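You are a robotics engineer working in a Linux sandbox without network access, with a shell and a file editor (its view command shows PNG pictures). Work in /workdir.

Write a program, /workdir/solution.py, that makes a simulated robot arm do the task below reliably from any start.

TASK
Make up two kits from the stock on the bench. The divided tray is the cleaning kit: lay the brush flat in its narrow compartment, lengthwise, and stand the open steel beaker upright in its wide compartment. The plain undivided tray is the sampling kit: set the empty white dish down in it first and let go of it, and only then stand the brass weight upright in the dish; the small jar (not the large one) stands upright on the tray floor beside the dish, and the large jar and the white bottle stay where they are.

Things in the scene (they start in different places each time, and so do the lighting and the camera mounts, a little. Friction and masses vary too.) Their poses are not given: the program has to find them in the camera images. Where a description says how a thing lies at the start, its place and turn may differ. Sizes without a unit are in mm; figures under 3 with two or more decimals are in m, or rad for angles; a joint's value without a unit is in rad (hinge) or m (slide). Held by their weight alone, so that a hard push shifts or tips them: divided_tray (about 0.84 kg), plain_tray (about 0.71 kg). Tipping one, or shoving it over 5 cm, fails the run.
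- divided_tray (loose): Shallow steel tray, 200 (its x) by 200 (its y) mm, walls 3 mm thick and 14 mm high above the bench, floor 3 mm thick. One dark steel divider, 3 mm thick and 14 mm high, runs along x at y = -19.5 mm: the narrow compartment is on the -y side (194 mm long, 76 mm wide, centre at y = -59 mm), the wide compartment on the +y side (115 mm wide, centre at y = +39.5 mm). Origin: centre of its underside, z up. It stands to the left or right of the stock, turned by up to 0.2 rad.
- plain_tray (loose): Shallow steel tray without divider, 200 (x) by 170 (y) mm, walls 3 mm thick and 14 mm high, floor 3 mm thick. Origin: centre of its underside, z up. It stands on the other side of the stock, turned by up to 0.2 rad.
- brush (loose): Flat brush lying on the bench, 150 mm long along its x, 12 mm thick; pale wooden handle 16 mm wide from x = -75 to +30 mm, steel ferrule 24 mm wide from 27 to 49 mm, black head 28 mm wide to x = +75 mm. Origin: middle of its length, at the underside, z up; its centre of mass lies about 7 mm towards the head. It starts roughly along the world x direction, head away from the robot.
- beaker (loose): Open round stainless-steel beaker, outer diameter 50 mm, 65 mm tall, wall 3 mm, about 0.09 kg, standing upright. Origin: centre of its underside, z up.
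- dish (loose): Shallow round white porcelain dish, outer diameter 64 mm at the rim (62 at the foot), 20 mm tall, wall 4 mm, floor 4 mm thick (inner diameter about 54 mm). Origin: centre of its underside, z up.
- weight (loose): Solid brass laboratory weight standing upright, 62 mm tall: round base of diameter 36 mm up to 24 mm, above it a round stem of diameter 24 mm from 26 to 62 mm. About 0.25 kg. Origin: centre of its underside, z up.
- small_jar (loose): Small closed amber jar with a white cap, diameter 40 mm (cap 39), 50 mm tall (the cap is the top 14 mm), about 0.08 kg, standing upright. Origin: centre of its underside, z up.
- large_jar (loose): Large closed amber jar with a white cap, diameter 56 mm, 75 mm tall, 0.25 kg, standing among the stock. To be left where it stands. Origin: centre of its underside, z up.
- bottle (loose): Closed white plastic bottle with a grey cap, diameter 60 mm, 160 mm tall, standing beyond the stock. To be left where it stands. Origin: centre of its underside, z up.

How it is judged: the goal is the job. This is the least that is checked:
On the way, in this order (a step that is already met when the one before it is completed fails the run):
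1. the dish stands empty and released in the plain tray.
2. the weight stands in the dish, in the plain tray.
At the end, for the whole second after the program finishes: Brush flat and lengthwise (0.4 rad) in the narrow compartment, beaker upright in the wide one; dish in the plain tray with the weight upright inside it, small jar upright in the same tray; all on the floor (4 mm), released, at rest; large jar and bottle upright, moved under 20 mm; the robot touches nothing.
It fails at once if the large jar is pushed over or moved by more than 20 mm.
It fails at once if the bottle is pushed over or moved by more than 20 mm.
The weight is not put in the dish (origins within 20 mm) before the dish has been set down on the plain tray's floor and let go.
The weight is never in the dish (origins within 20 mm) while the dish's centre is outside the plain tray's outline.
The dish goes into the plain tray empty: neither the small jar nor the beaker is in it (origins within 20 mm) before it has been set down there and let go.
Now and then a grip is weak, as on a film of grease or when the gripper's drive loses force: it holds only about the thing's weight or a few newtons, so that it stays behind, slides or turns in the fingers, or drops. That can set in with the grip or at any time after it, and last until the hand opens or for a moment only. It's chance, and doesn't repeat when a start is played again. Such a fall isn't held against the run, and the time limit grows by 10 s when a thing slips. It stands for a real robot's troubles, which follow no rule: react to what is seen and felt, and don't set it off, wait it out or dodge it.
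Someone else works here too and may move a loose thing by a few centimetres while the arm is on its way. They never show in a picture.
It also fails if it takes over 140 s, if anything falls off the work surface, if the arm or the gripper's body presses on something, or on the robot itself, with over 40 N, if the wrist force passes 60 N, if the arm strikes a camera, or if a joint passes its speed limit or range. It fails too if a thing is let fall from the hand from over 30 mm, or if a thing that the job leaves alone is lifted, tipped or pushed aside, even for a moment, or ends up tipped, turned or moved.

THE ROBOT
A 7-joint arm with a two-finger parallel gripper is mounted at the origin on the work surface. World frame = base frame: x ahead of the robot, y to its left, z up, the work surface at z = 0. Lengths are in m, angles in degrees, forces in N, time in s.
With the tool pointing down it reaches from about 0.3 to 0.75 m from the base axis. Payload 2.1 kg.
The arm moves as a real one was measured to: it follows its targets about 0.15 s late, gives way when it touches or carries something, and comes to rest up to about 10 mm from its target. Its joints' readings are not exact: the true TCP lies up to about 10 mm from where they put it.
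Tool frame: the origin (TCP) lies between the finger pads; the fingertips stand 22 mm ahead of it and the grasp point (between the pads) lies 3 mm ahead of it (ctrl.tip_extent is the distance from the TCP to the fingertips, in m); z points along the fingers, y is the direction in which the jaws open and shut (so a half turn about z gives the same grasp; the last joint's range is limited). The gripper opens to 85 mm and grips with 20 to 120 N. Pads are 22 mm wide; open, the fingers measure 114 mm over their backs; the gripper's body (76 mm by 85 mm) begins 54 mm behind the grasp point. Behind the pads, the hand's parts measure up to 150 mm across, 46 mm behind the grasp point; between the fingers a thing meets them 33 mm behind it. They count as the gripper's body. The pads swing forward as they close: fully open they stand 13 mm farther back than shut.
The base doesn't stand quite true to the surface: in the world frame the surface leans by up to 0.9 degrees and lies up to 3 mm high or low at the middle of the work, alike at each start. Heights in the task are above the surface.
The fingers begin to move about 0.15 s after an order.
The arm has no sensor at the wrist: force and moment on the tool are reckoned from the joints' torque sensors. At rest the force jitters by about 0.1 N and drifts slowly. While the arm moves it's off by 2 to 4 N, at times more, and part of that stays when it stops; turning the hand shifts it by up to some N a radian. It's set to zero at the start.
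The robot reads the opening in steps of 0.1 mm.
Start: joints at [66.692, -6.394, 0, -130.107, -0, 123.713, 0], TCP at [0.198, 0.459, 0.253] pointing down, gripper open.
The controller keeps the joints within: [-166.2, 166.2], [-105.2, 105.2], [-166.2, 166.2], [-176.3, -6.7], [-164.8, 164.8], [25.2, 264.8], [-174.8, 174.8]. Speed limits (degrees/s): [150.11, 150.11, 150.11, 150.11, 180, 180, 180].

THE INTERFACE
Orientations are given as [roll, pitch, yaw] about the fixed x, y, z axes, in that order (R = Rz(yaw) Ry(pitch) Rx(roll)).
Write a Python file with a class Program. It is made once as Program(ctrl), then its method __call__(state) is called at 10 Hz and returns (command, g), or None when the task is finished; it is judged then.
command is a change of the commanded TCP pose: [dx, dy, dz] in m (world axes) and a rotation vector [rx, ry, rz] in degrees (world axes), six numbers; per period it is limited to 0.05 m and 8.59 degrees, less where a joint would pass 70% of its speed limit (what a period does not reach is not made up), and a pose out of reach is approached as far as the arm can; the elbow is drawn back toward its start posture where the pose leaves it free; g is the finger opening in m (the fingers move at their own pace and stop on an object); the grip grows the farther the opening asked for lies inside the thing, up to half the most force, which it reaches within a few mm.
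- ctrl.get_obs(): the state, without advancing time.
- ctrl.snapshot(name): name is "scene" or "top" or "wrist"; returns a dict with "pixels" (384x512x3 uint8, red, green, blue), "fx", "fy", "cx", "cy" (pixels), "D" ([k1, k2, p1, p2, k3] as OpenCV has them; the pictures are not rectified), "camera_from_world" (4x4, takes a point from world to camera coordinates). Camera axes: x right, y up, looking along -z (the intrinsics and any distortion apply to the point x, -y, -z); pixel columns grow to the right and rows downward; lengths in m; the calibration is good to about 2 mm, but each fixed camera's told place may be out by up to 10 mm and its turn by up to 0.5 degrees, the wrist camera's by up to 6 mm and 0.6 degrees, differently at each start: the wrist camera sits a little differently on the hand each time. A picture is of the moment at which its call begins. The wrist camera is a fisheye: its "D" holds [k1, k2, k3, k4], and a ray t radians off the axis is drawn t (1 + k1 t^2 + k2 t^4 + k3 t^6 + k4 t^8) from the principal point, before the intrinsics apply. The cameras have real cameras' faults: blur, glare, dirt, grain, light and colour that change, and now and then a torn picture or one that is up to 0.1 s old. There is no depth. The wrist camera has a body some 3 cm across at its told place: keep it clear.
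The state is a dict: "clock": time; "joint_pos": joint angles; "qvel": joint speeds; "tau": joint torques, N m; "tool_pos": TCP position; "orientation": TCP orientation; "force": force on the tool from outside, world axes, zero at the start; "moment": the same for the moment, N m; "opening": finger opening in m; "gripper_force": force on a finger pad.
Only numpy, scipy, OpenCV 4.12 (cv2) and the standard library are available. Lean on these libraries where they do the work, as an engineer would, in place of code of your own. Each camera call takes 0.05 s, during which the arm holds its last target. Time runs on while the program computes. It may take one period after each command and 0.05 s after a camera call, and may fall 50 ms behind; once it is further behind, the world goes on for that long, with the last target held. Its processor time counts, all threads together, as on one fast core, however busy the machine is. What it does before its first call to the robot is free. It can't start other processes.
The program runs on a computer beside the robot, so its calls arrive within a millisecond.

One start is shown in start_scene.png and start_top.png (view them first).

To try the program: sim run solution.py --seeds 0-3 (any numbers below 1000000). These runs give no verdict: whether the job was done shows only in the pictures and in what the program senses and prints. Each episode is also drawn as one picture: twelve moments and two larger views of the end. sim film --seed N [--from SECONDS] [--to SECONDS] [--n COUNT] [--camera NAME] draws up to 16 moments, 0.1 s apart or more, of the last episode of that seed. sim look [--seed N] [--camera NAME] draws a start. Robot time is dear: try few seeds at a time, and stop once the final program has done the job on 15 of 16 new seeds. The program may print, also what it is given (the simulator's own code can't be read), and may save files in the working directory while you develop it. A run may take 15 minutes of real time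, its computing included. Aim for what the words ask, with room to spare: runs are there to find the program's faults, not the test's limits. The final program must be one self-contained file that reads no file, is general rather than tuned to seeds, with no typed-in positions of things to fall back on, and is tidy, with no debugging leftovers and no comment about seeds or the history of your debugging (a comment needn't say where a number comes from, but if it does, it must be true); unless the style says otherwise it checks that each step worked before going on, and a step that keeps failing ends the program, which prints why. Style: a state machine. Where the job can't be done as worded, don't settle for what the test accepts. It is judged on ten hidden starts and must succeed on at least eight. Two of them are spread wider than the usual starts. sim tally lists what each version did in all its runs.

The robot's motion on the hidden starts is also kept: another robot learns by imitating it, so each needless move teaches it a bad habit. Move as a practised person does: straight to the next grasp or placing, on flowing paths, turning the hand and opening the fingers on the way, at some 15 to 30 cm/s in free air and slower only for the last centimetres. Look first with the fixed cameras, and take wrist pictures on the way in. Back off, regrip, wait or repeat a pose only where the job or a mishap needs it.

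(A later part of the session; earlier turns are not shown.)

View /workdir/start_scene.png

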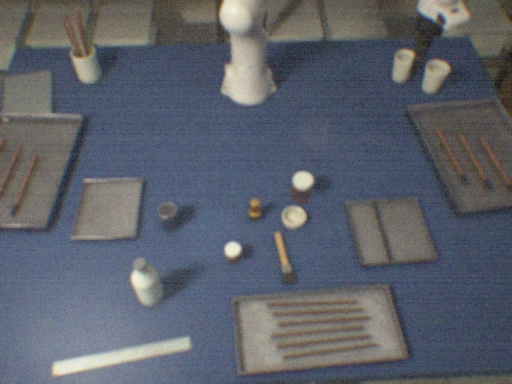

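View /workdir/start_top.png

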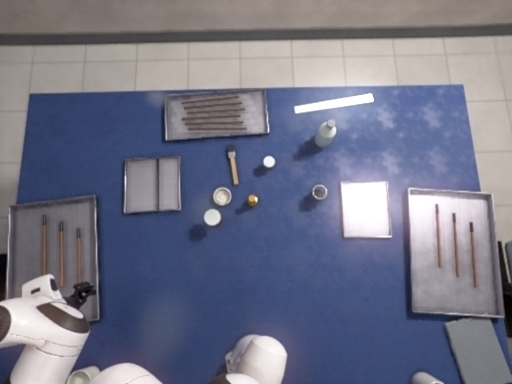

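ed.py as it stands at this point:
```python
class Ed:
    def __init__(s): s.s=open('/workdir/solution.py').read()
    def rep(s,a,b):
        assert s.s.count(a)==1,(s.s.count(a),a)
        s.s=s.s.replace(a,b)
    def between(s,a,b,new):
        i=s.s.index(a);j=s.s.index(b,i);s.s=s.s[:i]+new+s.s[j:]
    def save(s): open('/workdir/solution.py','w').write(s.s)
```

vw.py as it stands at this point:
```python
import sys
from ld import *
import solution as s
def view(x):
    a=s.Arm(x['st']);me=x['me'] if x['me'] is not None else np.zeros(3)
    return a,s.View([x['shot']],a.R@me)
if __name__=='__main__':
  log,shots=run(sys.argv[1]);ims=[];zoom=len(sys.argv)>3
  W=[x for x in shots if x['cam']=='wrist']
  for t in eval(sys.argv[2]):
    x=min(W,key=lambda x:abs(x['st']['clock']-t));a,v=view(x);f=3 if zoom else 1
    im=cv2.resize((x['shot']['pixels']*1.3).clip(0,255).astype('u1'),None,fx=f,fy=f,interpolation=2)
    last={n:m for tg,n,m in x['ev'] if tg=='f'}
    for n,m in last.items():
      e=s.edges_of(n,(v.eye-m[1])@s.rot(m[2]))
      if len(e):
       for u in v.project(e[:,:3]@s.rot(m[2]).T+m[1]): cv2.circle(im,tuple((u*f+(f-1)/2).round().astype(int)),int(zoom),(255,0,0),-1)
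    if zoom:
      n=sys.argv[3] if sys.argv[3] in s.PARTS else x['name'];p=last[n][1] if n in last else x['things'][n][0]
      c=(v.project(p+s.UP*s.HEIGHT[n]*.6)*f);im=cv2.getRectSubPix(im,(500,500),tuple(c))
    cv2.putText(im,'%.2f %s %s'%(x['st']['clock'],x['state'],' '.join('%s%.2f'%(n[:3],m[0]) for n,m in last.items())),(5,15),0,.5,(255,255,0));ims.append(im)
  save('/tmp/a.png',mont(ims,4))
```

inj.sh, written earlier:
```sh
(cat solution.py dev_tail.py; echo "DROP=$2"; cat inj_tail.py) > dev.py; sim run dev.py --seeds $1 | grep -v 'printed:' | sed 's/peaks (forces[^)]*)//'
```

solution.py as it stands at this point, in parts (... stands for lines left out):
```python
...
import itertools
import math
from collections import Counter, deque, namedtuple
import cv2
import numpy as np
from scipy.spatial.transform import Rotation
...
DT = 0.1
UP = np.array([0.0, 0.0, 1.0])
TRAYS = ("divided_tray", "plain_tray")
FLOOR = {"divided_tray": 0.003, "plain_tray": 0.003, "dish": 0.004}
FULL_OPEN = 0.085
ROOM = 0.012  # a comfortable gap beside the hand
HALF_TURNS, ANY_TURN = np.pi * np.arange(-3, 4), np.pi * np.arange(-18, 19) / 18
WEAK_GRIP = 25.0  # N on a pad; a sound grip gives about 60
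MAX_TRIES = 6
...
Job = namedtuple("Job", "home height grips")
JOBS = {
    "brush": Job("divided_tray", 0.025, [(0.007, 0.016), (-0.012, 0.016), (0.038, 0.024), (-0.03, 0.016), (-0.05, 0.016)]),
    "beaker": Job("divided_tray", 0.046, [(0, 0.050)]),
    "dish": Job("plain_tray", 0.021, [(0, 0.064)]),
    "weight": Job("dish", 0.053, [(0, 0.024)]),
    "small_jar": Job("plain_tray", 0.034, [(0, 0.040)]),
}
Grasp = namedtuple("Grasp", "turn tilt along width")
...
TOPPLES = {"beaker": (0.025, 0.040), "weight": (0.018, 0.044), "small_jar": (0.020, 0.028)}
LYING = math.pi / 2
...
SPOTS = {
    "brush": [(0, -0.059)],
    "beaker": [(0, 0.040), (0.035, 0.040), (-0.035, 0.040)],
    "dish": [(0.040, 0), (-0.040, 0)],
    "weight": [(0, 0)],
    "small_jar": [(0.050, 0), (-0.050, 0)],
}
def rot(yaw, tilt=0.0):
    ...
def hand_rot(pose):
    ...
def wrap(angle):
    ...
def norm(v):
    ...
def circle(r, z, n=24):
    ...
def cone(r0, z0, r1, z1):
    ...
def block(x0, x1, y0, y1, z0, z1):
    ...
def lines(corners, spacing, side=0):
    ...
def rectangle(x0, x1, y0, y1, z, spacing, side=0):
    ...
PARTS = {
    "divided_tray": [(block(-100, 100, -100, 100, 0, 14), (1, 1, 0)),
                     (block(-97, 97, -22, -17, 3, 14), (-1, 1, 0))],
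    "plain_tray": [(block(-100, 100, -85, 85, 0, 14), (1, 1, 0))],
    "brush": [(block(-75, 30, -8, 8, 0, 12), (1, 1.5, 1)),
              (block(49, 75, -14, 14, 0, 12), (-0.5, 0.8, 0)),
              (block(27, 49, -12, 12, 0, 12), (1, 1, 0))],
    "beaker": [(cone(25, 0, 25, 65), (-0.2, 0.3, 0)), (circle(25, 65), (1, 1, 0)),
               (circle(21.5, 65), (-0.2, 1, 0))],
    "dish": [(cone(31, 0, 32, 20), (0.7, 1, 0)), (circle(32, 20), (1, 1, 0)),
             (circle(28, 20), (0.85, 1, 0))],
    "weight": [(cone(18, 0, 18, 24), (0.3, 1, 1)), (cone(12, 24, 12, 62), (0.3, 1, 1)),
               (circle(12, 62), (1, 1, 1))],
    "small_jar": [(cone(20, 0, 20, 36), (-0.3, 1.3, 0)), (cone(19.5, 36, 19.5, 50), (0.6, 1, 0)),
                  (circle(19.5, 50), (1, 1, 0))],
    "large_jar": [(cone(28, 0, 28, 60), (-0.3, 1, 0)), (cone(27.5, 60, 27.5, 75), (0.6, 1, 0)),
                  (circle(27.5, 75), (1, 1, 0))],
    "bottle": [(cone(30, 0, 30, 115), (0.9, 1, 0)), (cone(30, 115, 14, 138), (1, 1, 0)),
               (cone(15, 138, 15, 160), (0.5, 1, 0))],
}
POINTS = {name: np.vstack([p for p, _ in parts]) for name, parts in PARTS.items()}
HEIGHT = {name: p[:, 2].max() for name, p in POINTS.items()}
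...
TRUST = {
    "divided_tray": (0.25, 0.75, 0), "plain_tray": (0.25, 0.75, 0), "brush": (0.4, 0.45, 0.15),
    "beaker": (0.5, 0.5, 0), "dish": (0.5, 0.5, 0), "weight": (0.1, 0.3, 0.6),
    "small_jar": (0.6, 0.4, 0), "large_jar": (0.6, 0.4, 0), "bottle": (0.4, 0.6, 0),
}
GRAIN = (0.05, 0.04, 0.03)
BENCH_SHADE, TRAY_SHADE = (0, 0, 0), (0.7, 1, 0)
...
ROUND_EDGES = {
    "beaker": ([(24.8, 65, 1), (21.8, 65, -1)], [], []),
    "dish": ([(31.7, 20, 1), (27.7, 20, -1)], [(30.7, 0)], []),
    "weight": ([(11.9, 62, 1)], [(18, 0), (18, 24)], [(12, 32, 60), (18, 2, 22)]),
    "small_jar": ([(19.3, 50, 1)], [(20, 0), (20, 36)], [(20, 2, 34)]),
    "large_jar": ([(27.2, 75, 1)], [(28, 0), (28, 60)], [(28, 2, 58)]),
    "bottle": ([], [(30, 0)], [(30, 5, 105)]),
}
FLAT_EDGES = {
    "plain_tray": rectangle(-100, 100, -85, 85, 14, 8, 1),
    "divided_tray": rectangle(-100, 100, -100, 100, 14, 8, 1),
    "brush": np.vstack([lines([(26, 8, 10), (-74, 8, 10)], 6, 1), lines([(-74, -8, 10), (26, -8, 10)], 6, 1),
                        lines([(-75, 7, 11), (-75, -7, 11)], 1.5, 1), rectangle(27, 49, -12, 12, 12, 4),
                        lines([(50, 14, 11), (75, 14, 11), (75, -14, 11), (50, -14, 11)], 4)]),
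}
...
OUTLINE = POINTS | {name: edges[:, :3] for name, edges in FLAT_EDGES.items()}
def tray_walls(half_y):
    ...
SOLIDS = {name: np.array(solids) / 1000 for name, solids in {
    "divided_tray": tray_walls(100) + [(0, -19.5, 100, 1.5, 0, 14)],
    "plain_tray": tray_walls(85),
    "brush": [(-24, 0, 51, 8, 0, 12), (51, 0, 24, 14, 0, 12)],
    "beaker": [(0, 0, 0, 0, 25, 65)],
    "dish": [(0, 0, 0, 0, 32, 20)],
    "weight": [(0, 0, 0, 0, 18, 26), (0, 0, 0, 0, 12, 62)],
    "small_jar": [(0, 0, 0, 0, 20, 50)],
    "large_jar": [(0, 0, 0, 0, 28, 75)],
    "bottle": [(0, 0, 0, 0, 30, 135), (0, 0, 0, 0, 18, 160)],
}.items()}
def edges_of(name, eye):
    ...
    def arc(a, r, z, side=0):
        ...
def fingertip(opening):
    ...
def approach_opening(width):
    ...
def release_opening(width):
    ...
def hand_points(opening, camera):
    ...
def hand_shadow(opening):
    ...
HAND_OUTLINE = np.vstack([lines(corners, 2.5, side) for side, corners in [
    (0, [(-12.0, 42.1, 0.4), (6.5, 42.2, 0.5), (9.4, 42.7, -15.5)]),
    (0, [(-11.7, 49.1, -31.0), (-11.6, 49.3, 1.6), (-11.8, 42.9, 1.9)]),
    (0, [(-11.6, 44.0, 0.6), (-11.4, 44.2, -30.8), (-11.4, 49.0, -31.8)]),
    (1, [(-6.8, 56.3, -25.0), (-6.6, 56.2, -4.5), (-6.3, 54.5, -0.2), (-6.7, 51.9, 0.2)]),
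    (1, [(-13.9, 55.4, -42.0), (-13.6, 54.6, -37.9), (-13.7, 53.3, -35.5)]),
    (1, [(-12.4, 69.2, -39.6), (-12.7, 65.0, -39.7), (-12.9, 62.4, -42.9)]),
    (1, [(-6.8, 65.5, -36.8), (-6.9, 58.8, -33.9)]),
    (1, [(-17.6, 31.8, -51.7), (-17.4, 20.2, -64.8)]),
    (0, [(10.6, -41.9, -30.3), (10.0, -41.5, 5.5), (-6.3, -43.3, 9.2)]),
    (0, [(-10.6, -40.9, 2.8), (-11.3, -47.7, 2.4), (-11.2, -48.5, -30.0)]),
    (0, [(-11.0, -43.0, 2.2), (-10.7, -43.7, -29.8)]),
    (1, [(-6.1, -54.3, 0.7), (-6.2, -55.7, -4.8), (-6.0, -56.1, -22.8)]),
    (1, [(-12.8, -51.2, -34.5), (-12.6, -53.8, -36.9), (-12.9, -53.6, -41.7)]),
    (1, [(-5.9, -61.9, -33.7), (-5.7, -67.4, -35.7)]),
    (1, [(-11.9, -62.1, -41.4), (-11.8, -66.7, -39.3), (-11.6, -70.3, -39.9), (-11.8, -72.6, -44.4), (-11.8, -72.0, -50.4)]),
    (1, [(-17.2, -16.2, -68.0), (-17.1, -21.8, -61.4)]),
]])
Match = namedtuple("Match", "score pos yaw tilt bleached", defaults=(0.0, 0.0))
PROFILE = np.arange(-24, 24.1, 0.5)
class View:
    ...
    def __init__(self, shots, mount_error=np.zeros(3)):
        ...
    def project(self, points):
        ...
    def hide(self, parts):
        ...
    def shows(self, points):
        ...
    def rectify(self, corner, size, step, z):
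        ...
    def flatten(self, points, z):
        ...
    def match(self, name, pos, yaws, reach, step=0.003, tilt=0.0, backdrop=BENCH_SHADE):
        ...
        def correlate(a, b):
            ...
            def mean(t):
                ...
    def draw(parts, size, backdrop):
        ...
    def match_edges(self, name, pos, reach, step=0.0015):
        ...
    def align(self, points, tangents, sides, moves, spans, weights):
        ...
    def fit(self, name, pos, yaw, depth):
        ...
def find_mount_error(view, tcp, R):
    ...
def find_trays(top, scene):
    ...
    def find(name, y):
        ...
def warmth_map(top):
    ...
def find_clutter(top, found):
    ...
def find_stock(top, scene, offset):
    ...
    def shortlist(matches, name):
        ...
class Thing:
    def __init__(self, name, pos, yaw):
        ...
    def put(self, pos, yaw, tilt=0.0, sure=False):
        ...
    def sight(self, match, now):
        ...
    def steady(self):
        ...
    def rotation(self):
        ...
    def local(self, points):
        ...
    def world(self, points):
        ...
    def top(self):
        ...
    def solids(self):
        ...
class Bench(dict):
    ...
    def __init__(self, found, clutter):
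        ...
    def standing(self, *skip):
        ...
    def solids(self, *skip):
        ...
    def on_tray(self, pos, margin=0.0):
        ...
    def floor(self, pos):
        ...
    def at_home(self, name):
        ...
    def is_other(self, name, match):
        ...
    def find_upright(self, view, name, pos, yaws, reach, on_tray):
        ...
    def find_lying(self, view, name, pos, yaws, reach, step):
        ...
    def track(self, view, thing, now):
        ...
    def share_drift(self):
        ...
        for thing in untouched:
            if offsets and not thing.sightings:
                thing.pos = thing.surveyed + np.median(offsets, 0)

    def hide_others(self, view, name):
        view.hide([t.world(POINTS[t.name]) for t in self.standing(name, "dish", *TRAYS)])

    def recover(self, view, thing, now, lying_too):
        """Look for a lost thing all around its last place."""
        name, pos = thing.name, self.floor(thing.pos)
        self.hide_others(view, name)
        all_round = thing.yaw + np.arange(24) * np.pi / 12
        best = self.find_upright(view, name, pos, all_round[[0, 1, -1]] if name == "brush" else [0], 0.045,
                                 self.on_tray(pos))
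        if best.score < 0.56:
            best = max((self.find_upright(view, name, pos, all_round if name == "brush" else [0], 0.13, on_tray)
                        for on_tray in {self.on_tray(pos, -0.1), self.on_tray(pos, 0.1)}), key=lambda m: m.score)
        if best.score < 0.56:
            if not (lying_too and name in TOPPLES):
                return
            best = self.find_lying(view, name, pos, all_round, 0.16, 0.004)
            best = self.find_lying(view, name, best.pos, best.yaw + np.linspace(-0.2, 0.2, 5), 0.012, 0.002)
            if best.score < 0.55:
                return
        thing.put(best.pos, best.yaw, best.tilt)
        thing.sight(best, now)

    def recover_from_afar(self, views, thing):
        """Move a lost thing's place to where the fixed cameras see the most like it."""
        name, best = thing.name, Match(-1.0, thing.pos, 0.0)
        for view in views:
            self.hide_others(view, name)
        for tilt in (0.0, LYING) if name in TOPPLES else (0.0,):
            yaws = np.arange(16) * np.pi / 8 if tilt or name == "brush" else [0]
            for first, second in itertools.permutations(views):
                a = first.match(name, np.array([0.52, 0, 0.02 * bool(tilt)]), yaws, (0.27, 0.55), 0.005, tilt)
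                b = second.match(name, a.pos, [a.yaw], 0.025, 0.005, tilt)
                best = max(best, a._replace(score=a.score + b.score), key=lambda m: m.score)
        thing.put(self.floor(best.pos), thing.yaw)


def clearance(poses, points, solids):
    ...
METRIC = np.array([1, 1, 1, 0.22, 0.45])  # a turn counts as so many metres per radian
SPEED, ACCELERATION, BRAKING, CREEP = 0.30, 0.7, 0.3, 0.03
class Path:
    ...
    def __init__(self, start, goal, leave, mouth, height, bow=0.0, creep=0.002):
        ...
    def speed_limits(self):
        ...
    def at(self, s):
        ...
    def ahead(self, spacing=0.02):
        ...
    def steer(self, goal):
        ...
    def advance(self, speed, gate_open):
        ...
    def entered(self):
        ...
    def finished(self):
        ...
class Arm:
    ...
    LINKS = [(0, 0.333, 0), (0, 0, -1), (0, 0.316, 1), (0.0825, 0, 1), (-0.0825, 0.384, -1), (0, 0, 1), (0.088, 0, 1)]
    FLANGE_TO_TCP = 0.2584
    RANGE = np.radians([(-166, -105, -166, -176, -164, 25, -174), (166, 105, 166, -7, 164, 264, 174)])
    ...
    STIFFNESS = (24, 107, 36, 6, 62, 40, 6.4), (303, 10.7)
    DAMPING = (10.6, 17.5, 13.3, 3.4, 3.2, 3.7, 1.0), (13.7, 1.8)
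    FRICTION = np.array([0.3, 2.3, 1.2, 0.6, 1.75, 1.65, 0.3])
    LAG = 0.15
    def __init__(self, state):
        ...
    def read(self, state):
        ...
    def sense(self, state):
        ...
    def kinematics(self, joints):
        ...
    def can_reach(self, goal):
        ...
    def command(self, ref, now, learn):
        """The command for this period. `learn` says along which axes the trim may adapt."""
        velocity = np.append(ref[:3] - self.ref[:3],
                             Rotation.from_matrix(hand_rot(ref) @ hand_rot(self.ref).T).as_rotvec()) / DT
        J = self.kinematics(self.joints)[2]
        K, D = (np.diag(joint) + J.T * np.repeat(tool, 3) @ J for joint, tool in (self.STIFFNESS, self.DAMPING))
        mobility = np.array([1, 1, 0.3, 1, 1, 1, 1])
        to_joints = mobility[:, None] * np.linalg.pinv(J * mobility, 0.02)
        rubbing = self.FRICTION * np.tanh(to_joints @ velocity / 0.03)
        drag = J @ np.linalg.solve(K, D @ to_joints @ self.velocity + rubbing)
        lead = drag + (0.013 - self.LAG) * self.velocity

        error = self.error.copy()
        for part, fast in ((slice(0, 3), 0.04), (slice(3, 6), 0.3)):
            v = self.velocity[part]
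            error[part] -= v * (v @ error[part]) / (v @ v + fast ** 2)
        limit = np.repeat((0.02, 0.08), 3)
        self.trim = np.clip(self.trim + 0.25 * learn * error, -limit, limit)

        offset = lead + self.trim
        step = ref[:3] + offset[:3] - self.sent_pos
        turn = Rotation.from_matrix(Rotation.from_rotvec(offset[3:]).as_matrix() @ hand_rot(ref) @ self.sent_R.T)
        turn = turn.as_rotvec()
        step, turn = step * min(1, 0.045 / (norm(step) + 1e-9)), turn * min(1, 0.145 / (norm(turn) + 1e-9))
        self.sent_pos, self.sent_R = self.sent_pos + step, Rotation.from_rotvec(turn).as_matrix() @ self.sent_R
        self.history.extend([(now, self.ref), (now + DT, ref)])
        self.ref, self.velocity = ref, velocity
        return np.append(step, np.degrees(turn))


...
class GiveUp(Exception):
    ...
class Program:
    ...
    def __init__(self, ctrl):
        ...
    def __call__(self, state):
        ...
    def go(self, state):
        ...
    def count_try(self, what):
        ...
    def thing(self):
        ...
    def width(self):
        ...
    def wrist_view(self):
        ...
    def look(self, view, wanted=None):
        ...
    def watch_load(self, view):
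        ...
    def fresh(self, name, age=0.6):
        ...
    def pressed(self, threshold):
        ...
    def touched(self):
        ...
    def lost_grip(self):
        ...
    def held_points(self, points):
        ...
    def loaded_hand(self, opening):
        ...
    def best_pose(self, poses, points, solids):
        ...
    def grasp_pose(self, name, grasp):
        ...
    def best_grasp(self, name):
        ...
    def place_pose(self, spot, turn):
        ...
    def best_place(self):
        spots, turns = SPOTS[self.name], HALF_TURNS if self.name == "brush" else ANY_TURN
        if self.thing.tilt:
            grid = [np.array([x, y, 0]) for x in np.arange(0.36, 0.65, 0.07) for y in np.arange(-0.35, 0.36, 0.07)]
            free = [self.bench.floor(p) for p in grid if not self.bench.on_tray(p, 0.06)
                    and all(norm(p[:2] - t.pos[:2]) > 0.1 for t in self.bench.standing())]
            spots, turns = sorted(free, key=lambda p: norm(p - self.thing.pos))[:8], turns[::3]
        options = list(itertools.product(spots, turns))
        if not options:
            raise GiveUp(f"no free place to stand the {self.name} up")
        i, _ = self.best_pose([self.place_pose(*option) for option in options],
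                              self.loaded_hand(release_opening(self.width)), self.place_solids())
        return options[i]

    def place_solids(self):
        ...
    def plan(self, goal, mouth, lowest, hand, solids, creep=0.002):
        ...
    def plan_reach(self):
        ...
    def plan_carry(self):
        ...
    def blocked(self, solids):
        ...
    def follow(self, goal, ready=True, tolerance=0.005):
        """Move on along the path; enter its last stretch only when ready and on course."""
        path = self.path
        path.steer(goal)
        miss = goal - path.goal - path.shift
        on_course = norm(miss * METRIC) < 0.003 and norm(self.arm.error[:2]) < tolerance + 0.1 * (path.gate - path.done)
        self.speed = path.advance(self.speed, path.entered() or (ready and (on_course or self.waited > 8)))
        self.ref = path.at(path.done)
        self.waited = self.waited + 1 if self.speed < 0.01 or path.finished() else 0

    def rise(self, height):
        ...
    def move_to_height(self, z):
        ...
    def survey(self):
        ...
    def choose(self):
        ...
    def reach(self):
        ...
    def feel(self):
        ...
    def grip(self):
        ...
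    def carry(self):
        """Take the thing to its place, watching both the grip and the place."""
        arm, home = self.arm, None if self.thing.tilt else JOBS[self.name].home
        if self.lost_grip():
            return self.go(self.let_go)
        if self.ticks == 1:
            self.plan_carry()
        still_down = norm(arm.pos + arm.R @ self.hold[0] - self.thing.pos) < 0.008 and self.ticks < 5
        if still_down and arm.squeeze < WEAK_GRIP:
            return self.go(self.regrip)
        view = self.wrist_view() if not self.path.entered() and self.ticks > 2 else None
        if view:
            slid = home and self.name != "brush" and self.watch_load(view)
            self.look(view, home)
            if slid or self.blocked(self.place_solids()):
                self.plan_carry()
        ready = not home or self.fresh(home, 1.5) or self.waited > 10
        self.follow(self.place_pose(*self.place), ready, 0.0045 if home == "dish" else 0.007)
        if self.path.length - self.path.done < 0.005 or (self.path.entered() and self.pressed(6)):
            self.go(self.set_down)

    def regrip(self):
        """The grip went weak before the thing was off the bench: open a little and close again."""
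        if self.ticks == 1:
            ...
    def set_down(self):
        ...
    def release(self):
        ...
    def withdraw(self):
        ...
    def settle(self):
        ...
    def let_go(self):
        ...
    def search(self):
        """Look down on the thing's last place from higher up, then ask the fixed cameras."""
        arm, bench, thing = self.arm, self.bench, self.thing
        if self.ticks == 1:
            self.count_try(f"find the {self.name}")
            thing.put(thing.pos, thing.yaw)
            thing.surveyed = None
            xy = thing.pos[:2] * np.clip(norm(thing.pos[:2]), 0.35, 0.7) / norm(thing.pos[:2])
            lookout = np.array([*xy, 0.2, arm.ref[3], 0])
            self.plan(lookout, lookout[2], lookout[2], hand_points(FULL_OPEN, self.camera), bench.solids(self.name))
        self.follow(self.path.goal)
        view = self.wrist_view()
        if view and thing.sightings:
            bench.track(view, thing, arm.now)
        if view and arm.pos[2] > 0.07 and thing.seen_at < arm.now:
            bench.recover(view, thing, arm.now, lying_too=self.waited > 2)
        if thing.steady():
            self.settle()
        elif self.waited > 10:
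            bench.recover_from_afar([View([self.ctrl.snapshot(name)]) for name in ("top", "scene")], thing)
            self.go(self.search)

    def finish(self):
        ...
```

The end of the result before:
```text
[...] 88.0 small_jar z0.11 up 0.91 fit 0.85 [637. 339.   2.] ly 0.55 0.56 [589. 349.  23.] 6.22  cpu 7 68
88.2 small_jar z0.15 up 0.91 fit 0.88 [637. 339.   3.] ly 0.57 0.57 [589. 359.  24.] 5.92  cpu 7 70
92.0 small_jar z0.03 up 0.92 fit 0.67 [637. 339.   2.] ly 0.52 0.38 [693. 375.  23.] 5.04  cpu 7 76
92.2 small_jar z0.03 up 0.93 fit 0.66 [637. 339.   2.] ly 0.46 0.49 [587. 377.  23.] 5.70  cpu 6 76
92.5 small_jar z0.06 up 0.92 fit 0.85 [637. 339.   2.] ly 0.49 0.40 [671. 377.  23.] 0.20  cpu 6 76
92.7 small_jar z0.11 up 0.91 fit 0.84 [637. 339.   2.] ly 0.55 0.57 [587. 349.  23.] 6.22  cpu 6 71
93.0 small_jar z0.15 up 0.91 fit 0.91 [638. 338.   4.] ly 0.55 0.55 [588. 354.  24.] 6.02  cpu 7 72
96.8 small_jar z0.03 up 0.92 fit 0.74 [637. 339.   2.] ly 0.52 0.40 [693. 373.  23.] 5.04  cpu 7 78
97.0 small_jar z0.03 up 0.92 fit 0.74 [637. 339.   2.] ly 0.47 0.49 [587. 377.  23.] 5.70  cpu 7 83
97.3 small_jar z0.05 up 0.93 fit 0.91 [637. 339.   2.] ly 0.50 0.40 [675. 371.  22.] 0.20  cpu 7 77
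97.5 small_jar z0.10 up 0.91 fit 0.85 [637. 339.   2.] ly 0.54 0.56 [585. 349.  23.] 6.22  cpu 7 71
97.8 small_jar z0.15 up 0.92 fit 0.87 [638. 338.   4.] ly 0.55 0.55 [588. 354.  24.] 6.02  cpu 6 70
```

```bash
cd /workdir && python3 - <<'E'
from ed import Ed
e=Ed()
e.rep('''        limit = np.repeat((0.02, 0.08), 3)
        self.trim = np.clip(self.trim + 0.25 * learn * error, -limit, limit)
''','''        if norm(self.force) < 12:  # the trim also makes up for motion that the controller cut short
            self.trim = self.trim + 0.25 * learn * error
''')
e.between('''        if best.score < 0.56:
            if not (lying_too''','''    def recover_from_afar''','''        if name in TOPPLES and best.score < 0.85:
            if not lying_too:
                return
            lying = self.find_lying(view, name, pos, all_round, 0.16, 0.004)
            lying = self.find_lying(view, name, lying.pos, lying.yaw + np.linspace(-0.2, 0.2, 5), 0.012, 0.002)
            backdrop = TRAY_SHADE if self.on_tray(best.pos) else BENCH_SHADE
            if best.score < 0.56 or lying.score > view.match(name, best.pos, [0], 0.006, backdrop=backdrop).score:
                best = lying if lying.score > 0.5 else best
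        if best.tilt or best.score > 0.56:
            thing.put(best.pos, best.yaw, best.tilt)
            thing.sight(best, now)

''')
e.rep('''for p in grid if not self.bench.on_tray(p, 0.06)
''','''for p in grid if 0.4 < norm(p) < 0.62 and not self.bench.on_tray(p, 0.06)
''')
e.rep('''        on_course = norm(miss * METRIC) < 0.003 and norm(self.arm.error[:2]) < tolerance + 0.1 * (path.gate - path.done)
        self.speed = path.advance(self.speed, path.entered() or (ready and (on_course or self.waited > 8)))
''','''        slack = 0.1 * (path.gate - path.done) + 0.0005 * min(self.waited, 10)
        on_course = norm(miss * METRIC) < 0.003 + slack / 4 and norm(self.arm.error[:2]) < tolerance + slack
        self.speed = path.advance(self.speed, path.entered() or (ready and on_course))
''')
e.rep('''            self.go(self.set_down)

''','''            self.go(self.set_down)
        elif self.waited > 50:
            raise GiveUp(f"the arm does not reach the place for the {self.name}")

''')
e.rep('''            xy = thing.pos[:2] * np.clip(norm(thing.pos[:2]), 0.35, 0.7) / norm(thing.pos[:2])
            lookout = np.array([*xy, 0.2, arm.ref[3], 0])
''','''            lookout = np.array([0, 0, 0.2, arm.ref[3], 0])
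            xy = (thing.pos - 0.6 * hand_rot(lookout) @ (self.camera * (1, 1, 0)))[:2]  # clear of the fingers
            lookout[:2] = xy * np.clip(norm(xy), 0.35, 0.66) / norm(xy)
''')
e.save()
E
grep -n "def recover" -A28 solution.py | head -50; python3 - <<'E'
import sys;sys.path.insert(0,'/workdir')
from vw import *
log,shots=run('335b58');x=[x for x in shots if x['cam']=='wrist'][5];a,v=view(x);print((v.eye-a.pos)@a.R)
E
bash inj.sh 29 "dict(beaker=(0.3,1.15),small_jar=(0.25,0.9),weight=(0.25,1.0))"
```

```text
681:    def recover(self, view, thing, now, lying_too):
682-        """Look for a lost thing all around its last place."""
683-        name, pos = thing.name, self.floor(thing.pos)
684-        self.hide_others(view, name)
685-        all_round = thing.yaw + np.arange(24) * np.pi / 12
686-        best = self.find_upright(view, name, pos, all_round[[0, 1, -1]] if name == "brush" else [0], 0.045,
687-                                 self.on_tray(pos))
688-        if best.score < 0.56:
689-            best = max((self.find_upright(view, name, pos, all_round if name == "brush" else [0], 0.13, on_tray)
690-                        for on_tray in {self.on_tray(pos, -0.1), self.on_tray(pos, 0.1)}), key=lambda m: m.score)
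691-        if name in TOPPLES and best.score < 0.85:
692-            if not lying_too:
693-                return
694-            lying = self.find_lying(view, name, pos, all_round, 0.16, 0.004)
695-            lying = self.find_lying(view, name, lying.pos, lying.yaw + np.linspace(-0.2, 0.2, 5), 0.012, 0.002)
696-            backdrop = TRAY_SHADE if self.on_tray(best.pos) else BENCH_SHADE
697-            if best.score < 0.56 or lying.score > view.match(name, best.pos, [0], 0.006, backdrop=backdrop).score:
698-                best = lying if lying.score > 0.5 else best
699-        if best.tilt or best.score > 0.56:
700-            thing.put(best.pos, best.yaw, best.tilt)
701-            thing.sight(best, now)
702-
703:    def recover_from_afar(self, views, thing):
704-        """Move a lost thing's place to where the fixed cameras see the most like it."""
705-        name, best = thing.name, Match(-1.0, thing.pos, 0.0)
706-        for view in views:
707-            self.hide_others(view, name)
708-        for tilt in (0.0, LYING) if name in TOPPLES else (0.0,):
709-            yaws = np.arange(16) * np.pi / 8 if tilt or name == "brush" else [0]
710-            for first, second in itertools.permutations(views):
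711-                a = first.match(name, np.array([0.52, 0, 0.02 * bool(tilt)]), yaws, (0.27, 0.55), 0.005, tilt)
712-                b = second.match(name, a.pos, [a.yaw], 0.025, 0.005, tilt)
713-                best = max(best, a._replace(score=a.score + b.score), key=lambda m: m.score)
714-        thing.put(self.floor(best.pos), thing.yaw)
715-
716-
717-def clearance(poses, points, solids):
718-    """For each hand pose, the gap between the hand's points and the nearest solid."""
719-    world = np.stack([points @ hand_rot(pose).T + pose[:3] for pose in poses]).astype(np.float32)
720-    low, high = world.min((0, 1)) - 0.03, world.max((0, 1)) + 0.03
721-    gaps = np.full(world.shape[:2], 0.03, np.float32)
722-    for x, y, half_x, half_y, radius, top, yaw in solids.tolist():
723-        c, s, size = math.cos(yaw), math.sin(yaw), math.hypot(half_x, half_y) + radius
724-        if top > low[2] and low[0] - size < x < high[0] + size and low[1] - size < y < high[1] + size:
725-            dx, dy = world[..., 0] - x, world[..., 1] - y
726-            u, v = np.maximum(abs(dx * c + dy * s) - half_x, 0), np.maximum(abs(dy * c - dx * s) - half_y, 0)
727-            gaps = np.minimum(gaps, np.maximum(np.sqrt(u * u + v * v) - radius, world[..., 2] - top))
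728-    return gaps.min(1)
729-
730-
[-0.07953042  0.02647841 -0.12305847]
seed 29: stopped at 68.68 s: the arm or the gripper's body pressed on something with over 40 N (arm wrist1 on table_c0) (68.68 s, 1.4 s of it while the program computed)
  : {'wrist_N': 11.94, 'joint_speed': 0.62}
    inject small_jar 14.1 [ 0.532 -0.139  0.096]
    The small_jar is not held.
    inject beaker 46.0 [0.554 0.238 0.114]
    The beaker is not held.
seed 29 drawn, picture: /workdir/pics/film_51_29.png
1 run
```

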